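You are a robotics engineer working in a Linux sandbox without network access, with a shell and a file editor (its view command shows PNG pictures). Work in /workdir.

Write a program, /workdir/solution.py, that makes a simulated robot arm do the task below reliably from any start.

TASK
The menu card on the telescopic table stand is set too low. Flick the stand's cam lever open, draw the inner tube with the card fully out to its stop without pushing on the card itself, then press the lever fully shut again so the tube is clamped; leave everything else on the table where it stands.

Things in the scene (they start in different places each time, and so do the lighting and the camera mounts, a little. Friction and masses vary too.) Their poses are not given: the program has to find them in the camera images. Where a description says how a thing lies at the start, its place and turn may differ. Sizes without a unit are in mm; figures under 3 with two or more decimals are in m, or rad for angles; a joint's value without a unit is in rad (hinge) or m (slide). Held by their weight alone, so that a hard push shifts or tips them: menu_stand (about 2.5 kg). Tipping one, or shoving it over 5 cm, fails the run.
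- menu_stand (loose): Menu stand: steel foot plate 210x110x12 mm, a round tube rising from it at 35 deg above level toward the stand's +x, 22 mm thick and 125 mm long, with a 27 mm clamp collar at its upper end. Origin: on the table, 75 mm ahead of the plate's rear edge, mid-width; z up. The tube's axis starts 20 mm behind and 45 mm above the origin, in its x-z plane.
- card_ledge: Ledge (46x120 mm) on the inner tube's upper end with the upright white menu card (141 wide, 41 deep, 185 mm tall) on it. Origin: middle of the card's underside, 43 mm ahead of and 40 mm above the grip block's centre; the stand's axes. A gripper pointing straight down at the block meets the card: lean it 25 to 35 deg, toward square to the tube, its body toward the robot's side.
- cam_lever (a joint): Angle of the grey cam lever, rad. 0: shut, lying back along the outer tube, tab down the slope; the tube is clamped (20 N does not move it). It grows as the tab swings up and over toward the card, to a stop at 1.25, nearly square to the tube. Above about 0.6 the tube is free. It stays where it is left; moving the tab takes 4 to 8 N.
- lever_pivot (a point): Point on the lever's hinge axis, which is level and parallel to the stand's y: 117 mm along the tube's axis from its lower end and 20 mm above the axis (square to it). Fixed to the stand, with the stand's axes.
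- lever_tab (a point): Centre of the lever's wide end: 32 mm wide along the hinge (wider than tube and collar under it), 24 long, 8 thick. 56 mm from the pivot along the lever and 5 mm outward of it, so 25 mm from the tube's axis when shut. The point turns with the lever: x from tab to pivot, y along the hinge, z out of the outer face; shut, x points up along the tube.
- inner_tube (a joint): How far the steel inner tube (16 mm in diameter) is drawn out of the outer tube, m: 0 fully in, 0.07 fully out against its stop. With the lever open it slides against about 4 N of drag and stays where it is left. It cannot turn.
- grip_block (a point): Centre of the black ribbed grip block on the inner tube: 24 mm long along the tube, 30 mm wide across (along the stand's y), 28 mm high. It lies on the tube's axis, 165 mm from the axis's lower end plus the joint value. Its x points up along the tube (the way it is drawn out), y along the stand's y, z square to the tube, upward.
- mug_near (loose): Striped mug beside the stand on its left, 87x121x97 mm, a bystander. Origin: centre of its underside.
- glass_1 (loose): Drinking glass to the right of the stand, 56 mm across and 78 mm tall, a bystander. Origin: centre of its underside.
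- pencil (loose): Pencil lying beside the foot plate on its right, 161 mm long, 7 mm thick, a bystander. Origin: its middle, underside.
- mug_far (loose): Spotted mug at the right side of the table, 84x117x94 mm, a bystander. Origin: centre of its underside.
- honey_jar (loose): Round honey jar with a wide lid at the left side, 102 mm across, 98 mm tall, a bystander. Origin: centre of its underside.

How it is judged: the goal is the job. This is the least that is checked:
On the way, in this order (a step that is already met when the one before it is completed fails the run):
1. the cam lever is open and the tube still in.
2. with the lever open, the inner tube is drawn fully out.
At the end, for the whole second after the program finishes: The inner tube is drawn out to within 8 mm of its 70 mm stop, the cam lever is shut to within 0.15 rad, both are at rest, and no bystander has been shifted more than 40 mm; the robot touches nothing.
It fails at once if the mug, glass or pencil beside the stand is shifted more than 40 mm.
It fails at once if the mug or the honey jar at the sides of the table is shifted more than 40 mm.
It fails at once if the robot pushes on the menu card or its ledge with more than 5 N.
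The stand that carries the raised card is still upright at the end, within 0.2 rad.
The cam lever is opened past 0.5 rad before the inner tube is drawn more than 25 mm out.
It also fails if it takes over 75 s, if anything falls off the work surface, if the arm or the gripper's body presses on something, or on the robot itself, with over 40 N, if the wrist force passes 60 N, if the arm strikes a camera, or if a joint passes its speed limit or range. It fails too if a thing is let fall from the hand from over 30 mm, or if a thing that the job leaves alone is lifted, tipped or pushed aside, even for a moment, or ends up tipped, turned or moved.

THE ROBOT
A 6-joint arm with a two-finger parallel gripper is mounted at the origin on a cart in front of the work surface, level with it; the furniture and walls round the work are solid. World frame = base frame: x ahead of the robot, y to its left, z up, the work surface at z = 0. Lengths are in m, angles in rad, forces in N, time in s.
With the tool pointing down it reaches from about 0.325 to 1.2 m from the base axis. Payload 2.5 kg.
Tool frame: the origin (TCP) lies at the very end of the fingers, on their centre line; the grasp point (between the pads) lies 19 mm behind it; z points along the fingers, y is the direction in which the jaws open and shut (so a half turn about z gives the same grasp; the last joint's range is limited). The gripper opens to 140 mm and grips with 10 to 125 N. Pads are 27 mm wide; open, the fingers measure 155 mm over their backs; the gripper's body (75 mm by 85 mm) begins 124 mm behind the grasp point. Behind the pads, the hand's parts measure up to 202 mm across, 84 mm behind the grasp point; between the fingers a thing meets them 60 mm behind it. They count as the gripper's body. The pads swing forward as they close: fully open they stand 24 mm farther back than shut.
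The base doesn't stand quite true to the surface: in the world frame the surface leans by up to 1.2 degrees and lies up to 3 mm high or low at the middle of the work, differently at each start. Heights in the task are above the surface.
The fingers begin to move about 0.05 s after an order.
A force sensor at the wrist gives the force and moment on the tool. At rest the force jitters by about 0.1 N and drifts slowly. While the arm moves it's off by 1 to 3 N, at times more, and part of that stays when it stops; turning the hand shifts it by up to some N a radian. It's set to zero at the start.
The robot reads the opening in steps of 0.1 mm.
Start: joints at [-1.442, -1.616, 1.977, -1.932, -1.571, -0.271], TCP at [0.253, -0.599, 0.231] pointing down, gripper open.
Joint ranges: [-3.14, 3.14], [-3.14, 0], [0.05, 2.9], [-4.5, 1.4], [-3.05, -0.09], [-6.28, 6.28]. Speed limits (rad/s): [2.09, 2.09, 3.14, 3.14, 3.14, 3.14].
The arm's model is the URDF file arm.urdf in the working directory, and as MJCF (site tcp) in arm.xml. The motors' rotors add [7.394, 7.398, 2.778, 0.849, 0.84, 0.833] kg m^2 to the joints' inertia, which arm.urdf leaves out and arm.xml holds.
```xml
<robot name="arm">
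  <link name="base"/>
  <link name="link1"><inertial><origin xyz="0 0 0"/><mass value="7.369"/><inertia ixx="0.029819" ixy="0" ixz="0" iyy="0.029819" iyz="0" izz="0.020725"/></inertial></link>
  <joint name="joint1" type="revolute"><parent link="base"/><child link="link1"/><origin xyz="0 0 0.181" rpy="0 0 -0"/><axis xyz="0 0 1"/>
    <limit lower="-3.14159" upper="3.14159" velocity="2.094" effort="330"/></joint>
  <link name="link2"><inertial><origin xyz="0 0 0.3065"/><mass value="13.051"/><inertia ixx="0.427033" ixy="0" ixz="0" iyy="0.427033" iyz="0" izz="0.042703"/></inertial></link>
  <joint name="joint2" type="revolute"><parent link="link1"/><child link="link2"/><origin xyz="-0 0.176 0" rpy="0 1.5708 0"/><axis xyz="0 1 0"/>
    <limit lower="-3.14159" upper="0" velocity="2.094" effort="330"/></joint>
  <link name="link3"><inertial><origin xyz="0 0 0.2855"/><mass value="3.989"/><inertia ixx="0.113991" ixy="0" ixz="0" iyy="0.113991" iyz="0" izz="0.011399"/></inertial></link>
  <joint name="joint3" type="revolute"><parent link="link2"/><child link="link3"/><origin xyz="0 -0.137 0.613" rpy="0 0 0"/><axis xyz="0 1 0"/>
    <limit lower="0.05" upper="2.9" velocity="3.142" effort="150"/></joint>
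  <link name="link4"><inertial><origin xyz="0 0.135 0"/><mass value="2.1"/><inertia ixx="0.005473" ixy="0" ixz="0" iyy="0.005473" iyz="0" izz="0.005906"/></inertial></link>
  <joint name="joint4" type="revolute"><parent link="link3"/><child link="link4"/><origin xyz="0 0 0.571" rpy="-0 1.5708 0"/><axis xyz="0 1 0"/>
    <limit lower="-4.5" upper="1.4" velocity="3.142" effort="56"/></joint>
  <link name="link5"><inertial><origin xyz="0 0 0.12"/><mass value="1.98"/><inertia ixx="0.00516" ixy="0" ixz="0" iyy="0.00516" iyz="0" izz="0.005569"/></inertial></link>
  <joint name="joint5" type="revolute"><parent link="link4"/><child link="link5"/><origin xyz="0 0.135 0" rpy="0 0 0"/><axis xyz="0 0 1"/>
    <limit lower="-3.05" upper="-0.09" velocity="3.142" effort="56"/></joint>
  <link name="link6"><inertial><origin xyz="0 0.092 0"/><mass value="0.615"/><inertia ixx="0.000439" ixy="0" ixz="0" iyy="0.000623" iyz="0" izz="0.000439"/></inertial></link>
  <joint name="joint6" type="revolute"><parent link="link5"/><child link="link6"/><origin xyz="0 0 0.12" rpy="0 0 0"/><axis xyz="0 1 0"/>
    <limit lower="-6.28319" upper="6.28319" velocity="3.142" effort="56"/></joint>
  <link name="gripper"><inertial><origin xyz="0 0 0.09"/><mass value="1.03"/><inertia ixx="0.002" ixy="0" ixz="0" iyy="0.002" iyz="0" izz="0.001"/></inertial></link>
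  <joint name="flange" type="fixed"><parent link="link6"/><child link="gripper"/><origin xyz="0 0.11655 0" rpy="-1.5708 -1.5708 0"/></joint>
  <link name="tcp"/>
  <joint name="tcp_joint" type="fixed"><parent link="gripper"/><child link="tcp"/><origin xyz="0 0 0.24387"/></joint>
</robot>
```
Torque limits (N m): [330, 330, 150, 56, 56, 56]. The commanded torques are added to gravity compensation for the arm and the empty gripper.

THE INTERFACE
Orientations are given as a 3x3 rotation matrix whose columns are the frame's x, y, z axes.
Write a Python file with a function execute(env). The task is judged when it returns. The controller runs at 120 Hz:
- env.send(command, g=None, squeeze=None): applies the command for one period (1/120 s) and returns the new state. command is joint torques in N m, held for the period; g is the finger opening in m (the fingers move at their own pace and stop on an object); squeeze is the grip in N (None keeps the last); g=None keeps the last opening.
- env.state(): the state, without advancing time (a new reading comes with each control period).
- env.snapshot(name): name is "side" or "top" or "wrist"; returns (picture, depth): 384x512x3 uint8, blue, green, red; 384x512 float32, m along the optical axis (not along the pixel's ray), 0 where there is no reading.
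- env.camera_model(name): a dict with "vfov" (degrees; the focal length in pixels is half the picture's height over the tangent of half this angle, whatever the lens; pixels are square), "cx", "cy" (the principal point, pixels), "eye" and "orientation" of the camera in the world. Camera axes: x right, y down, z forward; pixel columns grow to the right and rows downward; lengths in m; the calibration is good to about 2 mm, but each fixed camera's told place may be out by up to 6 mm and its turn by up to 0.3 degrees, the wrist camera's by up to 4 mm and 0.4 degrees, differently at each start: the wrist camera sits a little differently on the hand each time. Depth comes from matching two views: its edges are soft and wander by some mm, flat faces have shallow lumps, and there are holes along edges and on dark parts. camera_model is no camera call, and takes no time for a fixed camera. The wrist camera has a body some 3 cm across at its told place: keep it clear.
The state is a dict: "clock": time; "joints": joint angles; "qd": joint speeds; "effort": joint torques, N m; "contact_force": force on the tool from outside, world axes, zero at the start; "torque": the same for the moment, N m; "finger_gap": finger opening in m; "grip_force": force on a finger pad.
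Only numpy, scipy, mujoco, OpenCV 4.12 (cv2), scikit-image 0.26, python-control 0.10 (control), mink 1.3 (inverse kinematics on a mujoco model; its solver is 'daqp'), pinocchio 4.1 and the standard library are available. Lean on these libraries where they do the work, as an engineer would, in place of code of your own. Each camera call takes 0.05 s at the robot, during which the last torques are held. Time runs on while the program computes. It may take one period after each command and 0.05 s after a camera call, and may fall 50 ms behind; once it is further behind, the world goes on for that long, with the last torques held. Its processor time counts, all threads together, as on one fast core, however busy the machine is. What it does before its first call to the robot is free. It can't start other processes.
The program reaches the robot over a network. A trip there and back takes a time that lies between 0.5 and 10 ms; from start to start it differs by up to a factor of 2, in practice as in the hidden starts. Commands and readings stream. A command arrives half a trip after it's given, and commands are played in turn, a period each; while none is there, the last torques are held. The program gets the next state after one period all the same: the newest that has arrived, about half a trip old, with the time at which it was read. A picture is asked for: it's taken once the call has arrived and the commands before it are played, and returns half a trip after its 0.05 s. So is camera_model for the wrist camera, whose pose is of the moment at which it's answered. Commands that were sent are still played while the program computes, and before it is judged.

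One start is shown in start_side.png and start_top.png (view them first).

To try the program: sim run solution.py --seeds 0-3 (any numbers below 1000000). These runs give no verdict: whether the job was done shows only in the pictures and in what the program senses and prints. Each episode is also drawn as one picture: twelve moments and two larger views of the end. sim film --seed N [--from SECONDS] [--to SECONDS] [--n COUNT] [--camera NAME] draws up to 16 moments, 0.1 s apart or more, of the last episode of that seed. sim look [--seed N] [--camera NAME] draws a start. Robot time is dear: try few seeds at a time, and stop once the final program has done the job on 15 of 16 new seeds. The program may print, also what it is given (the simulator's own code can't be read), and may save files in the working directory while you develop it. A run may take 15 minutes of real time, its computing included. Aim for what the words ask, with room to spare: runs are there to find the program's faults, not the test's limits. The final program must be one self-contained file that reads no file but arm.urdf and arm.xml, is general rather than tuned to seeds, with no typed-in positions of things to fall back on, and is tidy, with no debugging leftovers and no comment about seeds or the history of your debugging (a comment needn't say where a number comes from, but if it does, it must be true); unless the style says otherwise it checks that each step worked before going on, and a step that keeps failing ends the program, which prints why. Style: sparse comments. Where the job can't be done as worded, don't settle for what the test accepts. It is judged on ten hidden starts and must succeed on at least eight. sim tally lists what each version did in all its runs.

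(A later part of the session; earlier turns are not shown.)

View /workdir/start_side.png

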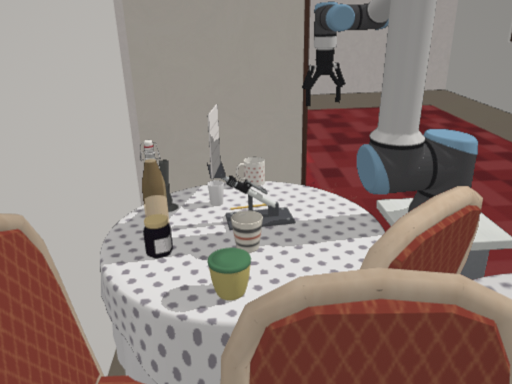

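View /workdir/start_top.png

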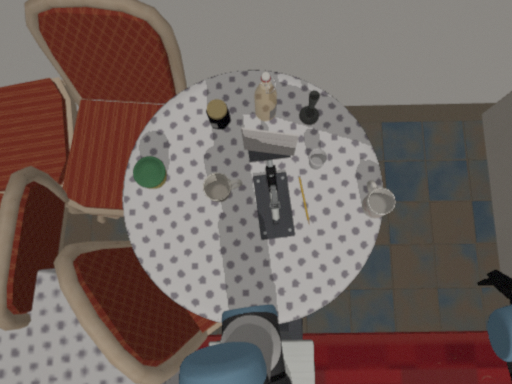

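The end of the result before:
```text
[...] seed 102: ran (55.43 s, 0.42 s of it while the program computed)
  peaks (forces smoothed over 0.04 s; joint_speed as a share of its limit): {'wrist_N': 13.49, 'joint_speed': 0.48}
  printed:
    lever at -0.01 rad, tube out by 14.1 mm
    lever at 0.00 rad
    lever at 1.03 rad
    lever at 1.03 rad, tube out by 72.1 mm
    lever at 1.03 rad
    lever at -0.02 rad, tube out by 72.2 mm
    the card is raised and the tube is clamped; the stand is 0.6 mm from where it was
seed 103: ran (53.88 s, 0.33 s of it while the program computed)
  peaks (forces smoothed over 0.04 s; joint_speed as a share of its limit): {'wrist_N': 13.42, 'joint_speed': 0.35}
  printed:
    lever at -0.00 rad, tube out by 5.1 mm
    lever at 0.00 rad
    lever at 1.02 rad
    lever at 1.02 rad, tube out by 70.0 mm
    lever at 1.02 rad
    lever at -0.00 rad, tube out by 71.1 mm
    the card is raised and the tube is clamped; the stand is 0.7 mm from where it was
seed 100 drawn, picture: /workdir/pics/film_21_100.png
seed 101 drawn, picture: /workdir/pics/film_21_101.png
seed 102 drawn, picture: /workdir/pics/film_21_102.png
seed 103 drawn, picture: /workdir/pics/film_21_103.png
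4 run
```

```bash
cd /workdir; sim run solution.py --seeds 104-109
```

```text
seed 104: ran (53.06 s, 0.32 s of it while the program computed)
  peaks (forces smoothed over 0.04 s; joint_speed as a share of its limit): {'wrist_N': 13.64, 'joint_speed': 0.58}
  printed:
    lever at 0.01 rad, tube out by 10.1 mm
    lever at 0.01 rad
    lever at 1.02 rad
    lever at 1.02 rad, tube out by 71.9 mm
    lever at 1.02 rad
    lever at -0.00 rad, tube out by 71.5 mm
    the card is raised and the tube is clamped; the stand is 0.4 mm from where it was
seed 105: ran (52.82 s, 0.29 s of it while the program computed)
  peaks (forces smoothed over 0.04 s; joint_speed as a share of its limit): {'wrist_N': 13.62, 'joint_speed': 0.44}
  printed:
    lever at 0.01 rad, tube out by 8.9 mm
    lever at 0.01 rad
    lever at 1.05 rad
    lever at 1.05 rad, tube out by 72.8 mm
    lever at 1.05 rad
    lever at 0.02 rad, tube out by 72.9 mm
    the card is raised and the tube is clamped; the stand is 0.5 mm from where it was
seed 106: ran (52.62 s, 0.56 s of it while the program computed)
  peaks (forces smoothed over 0.04 s; joint_speed as a share of its limit): {'wrist_N': 13.49, 'joint_speed': 0.42}
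  printed:
    lever at -0.01 rad, tube out by 13.0 mm
    lever at -0.00 rad
    lever at 1.05 rad
    lever at 1.05 rad, tube out by 71.2 mm
    lever at 1.05 rad
    lever at -0.01 rad, tube out by 70.6 mm
    the card is raised and the tube is clamped; the stand is 0.3 mm from where it was
seed 107: ran (52.12 s, 0.39 s of it while the program computed)
  peaks (forces smoothed over 0.04 s; joint_speed as a share of its limit): {'wrist_N': 13.35, 'joint_speed': 0.28}
  printed:
    lever at 0.01 rad, tube out by 14.8 mm
    lever at 0.01 rad
    lever at 1.04 rad
    lever at 1.04 rad, tube out by 71.9 mm
    lever at 1.04 rad
    lever at -0.01 rad, tube out by 72.1 mm
    the card is raised and the tube is clamped; the stand is 0.6 mm from where it was
seed 108: ran (52.4 s, 0.26 s of it while the program computed)
  peaks (forces smoothed over 0.04 s; joint_speed as a share of its limit): {'wrist_N': 13.47, 'joint_speed': 0.55}
  printed:
    lever at 0.01 rad, tube out by 14.8 mm
    lever at 0.01 rad
    lever at 1.02 rad
    lever at 1.01 rad, tube out by 72.7 mm
    lever at 1.02 rad
    lever at -0.00 rad, tube out by 73.1 mm
    the card is raised and the tube is clamped; the stand is 0.6 mm from where it was
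seed 109: ran (52.64 s, 0.33 s of it while the program computed)
  peaks (forces smoothed over 0.04 s; joint_speed as a share of its limit): {'wrist_N': 13.52, 'joint_speed': 0.43}
  printed:
    lever at 0.00 rad, tube out by 3.9 mm
    lever at 0.00 rad
    lever at 1.06 rad
    lever at 1.05 rad, tube out by 70.7 mm
    lever at 1.06 rad
    lever at 0.00 rad, tube out by 71.5 mm
    the card is raised and the tube is clamped; the stand is 0.8 mm from where it was
seed 104 drawn, picture: /workdir/pics/film_27_104.png
seed 105 drawn, picture: /workdir/pics/film_27_105.png
seed 106 drawn, picture: /workdir/pics/film_27_106.png
seed 107 drawn, picture: /workdir/pics/film_27_107.png
seed 108 drawn, picture: /workdir/pics/film_27_108.png
seed 109 drawn, picture: /workdir/pics/film_27_109.png
6 run
```

```bash
cd /workdir; sim run solution.py --seeds 110-115; sim tally; python3 - <<'E'
import cv2,glob,numpy as np
T=[]
for s in range(100,116):
    im=cv2.imread(glob.glob(f'pics/film_*_{s}.png')[0])
    T.append(np.hstack([cv2.resize(im[50:200,50:230],(300,250)),cv2.resize(im[500:650,950:1130],(300,250)),cv2.resize(im[675:,:600],(333,250),interpolation=cv2.INTER_AREA)]))
cv2.imwrite('a.png',np.vstack([np.hstack(T[i:i+2]) for i in range(0,16,2)]))
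E
```

View /workdir/a.png

```text
seed 110: ran (52.84 s, 0.49 s of it while the program computed)
  peaks (forces smoothed over 0.04 s; joint_speed as a share of its limit): {'wrist_N': 13.64, 'joint_speed': 0.38}
  printed:
    lever at 0.02 rad, tube out by 7.9 mm
    lever at 0.01 rad
    lever at 1.02 rad
    lever at 1.02 rad, tube out by 72.2 mm
    lever at 1.02 rad
    lever at 0.01 rad, tube out by 71.4 mm
    the card is raised and the tube is clamped; the stand is 0.1 mm from where it was
seed 111: ran (55.96 s, 0.26 s of it while the program computed)
  peaks (forces smoothed over 0.04 s; joint_speed as a share of its limit): {'wrist_N': 13.52, 'joint_speed': 0.3}
  printed:
    lever at -0.01 rad, tube out by 3.7 mm
    lever at 0.01 rad
    lever at 1.02 rad
    lever at 1.02 rad, tube out by 70.2 mm
    lever at 1.02 rad
    lever at -0.01 rad, tube out by 70.0 mm
    the card is raised and the tube is clamped; the stand is 1.0 mm from where it was
seed 112: ran (53.28 s, 0.33 s of it while the program computed)
  peaks (forces smoothed over 0.04 s; joint_speed as a share of its limit): {'wrist_N': 13.32, 'joint_speed': 0.53}
  printed:
    lever at -0.02 rad, tube out by 4.4 mm
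    lever at 0.00 rad
    lever at 1.05 rad
    lever at 1.06 rad, tube out by 70.8 mm
    lever at 1.04 rad
    lever at -0.00 rad, tube out by 70.3 mm
    the card is raised and the tube is clamped; the stand is 0.4 mm from where it was
seed 113: ran (54.9 s, 0.36 s of it while the program computed)
  peaks (forces smoothed over 0.04 s; joint_speed as a share of its limit): {'wrist_N': 13.42, 'joint_speed': 0.32}
  printed:
    lever at 0.01 rad, tube out by 12.8 mm
    lever at 0.01 rad
    lever at 1.06 rad
    lever at 1.05 rad, tube out by 72.4 mm
    lever at 1.06 rad
    lever at 0.01 rad, tube out by 73.2 mm
    the card is raised and the tube is clamped; the stand is 0.4 mm from where it was
seed 114: ran (52.68 s, 0.3 s of it while the program computed)
  peaks (forces smoothed over 0.04 s; joint_speed as a share of its limit): {'wrist_N': 13.55, 'joint_speed': 0.31}
  printed:
    lever at -0.02 rad, tube out by 4.8 mm
    lever at 0.00 rad
    lever at 1.04 rad
    lever at 1.04 rad, tube out by 72.3 mm
    lever at 1.04 rad
    lever at -0.02 rad, tube out by 71.8 mm
    the card is raised and the tube is clamped; the stand is 0.4 mm from where it was
seed 115: ran (52.28 s, 0.33 s of it while the program computed)
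  peaks (forces smoothed over 0.04 s; joint_speed as a share of its limit): {'wrist_N': 13.56, 'joint_speed': 0.35}
  printed:
    lever at 0.01 rad, tube out by 7.5 mm
    lever at 0.01 rad
    lever at 1.05 rad
    lever at 1.05 rad, tube out by 71.4 mm
    lever at 1.04 rad
    lever at 0.01 rad, tube out by 70.2 mm
    the card is raised and the tube is clamped; the stand is 2.0 mm from where it was
seed 110 drawn, picture: /workdir/pics/film_33_110.png
seed 111 drawn, picture: /workdir/pics/film_33_111.png
seed 112 drawn, picture: /workdir/pics/film_33_112.png
seed 113 drawn, picture: /workdir/pics/film_33_113.png
seed 114 drawn, picture: /workdir/pics/film_33_114.png
seed 115 drawn, picture: /workdir/pics/film_33_115.png
6 run
version 1, probe.py: 4 runs, on seeds 0-3; peak wrist force 0 N, highest fall 0 mm, largest shift of a thing to be left alone 0 mm
version 2, probe.py: 3 runs, on seeds 0-2; peak wrist force 62 N, highest fall 0 mm, largest shift of a thing to be left alone 0 mm
version 3, probe.py: 1 runs, on seeds 0; peak wrist force 6 N, highest fall 0 mm, largest shift of a thing to be left alone 0 mm
version 4, dev.py: 1 runs, on seeds 0; peak wrist force 14 N, highest fall 0 mm, largest shift of a thing to be left alone 0 mm
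version 5, dev.py: 1 runs, on seeds 0; peak wrist force 4 N, highest fall 0 mm, largest shift of a thing to be left alone 0 mm
version 6, dev.py: 3 runs, on seeds 0-2; peak wrist force 14 N, highest fall 0 mm, largest shift of a thing to be left alone 0 mm
version 7, dev.py: 4 runs, on seeds 1,3-5; peak wrist force 14 N, highest fall 0 mm, largest shift of a thing to be left alone 0 mm
version 8, solution.py as it stands: 16 runs, on seeds 100-115; peak wrist force 14 N, highest fall 0 mm, largest shift of a thing to be left alone 0 mm
```

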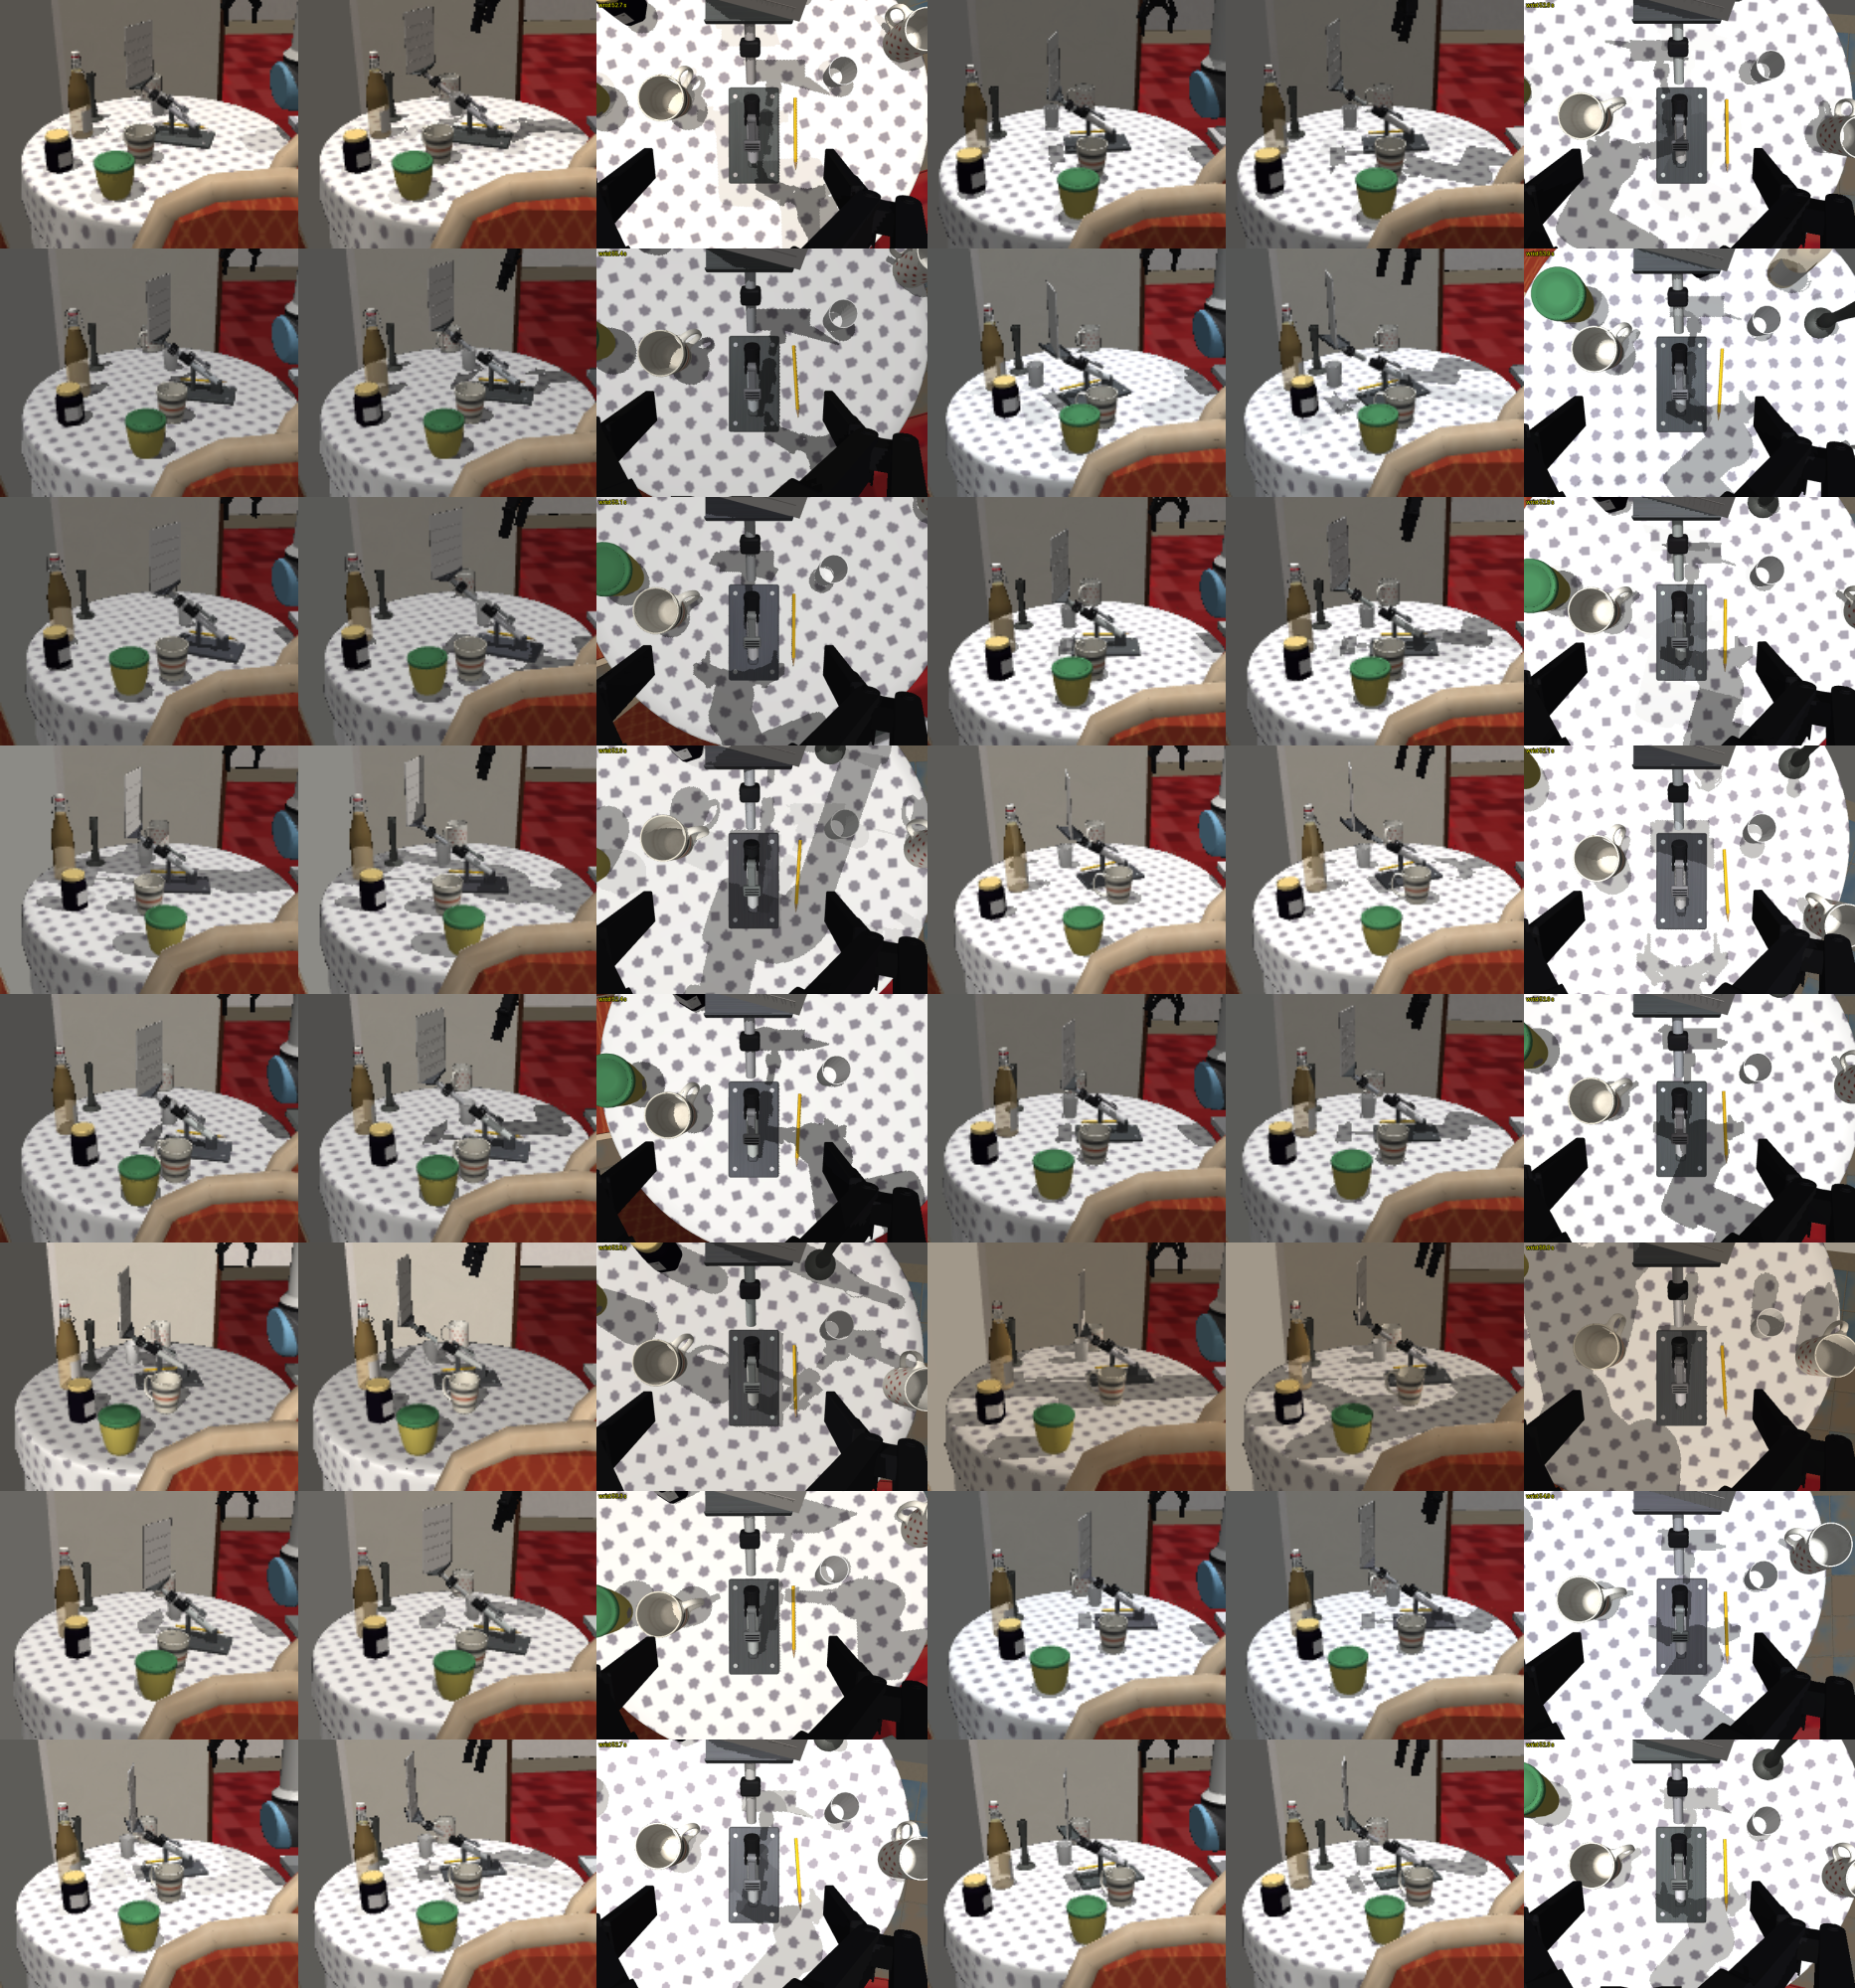

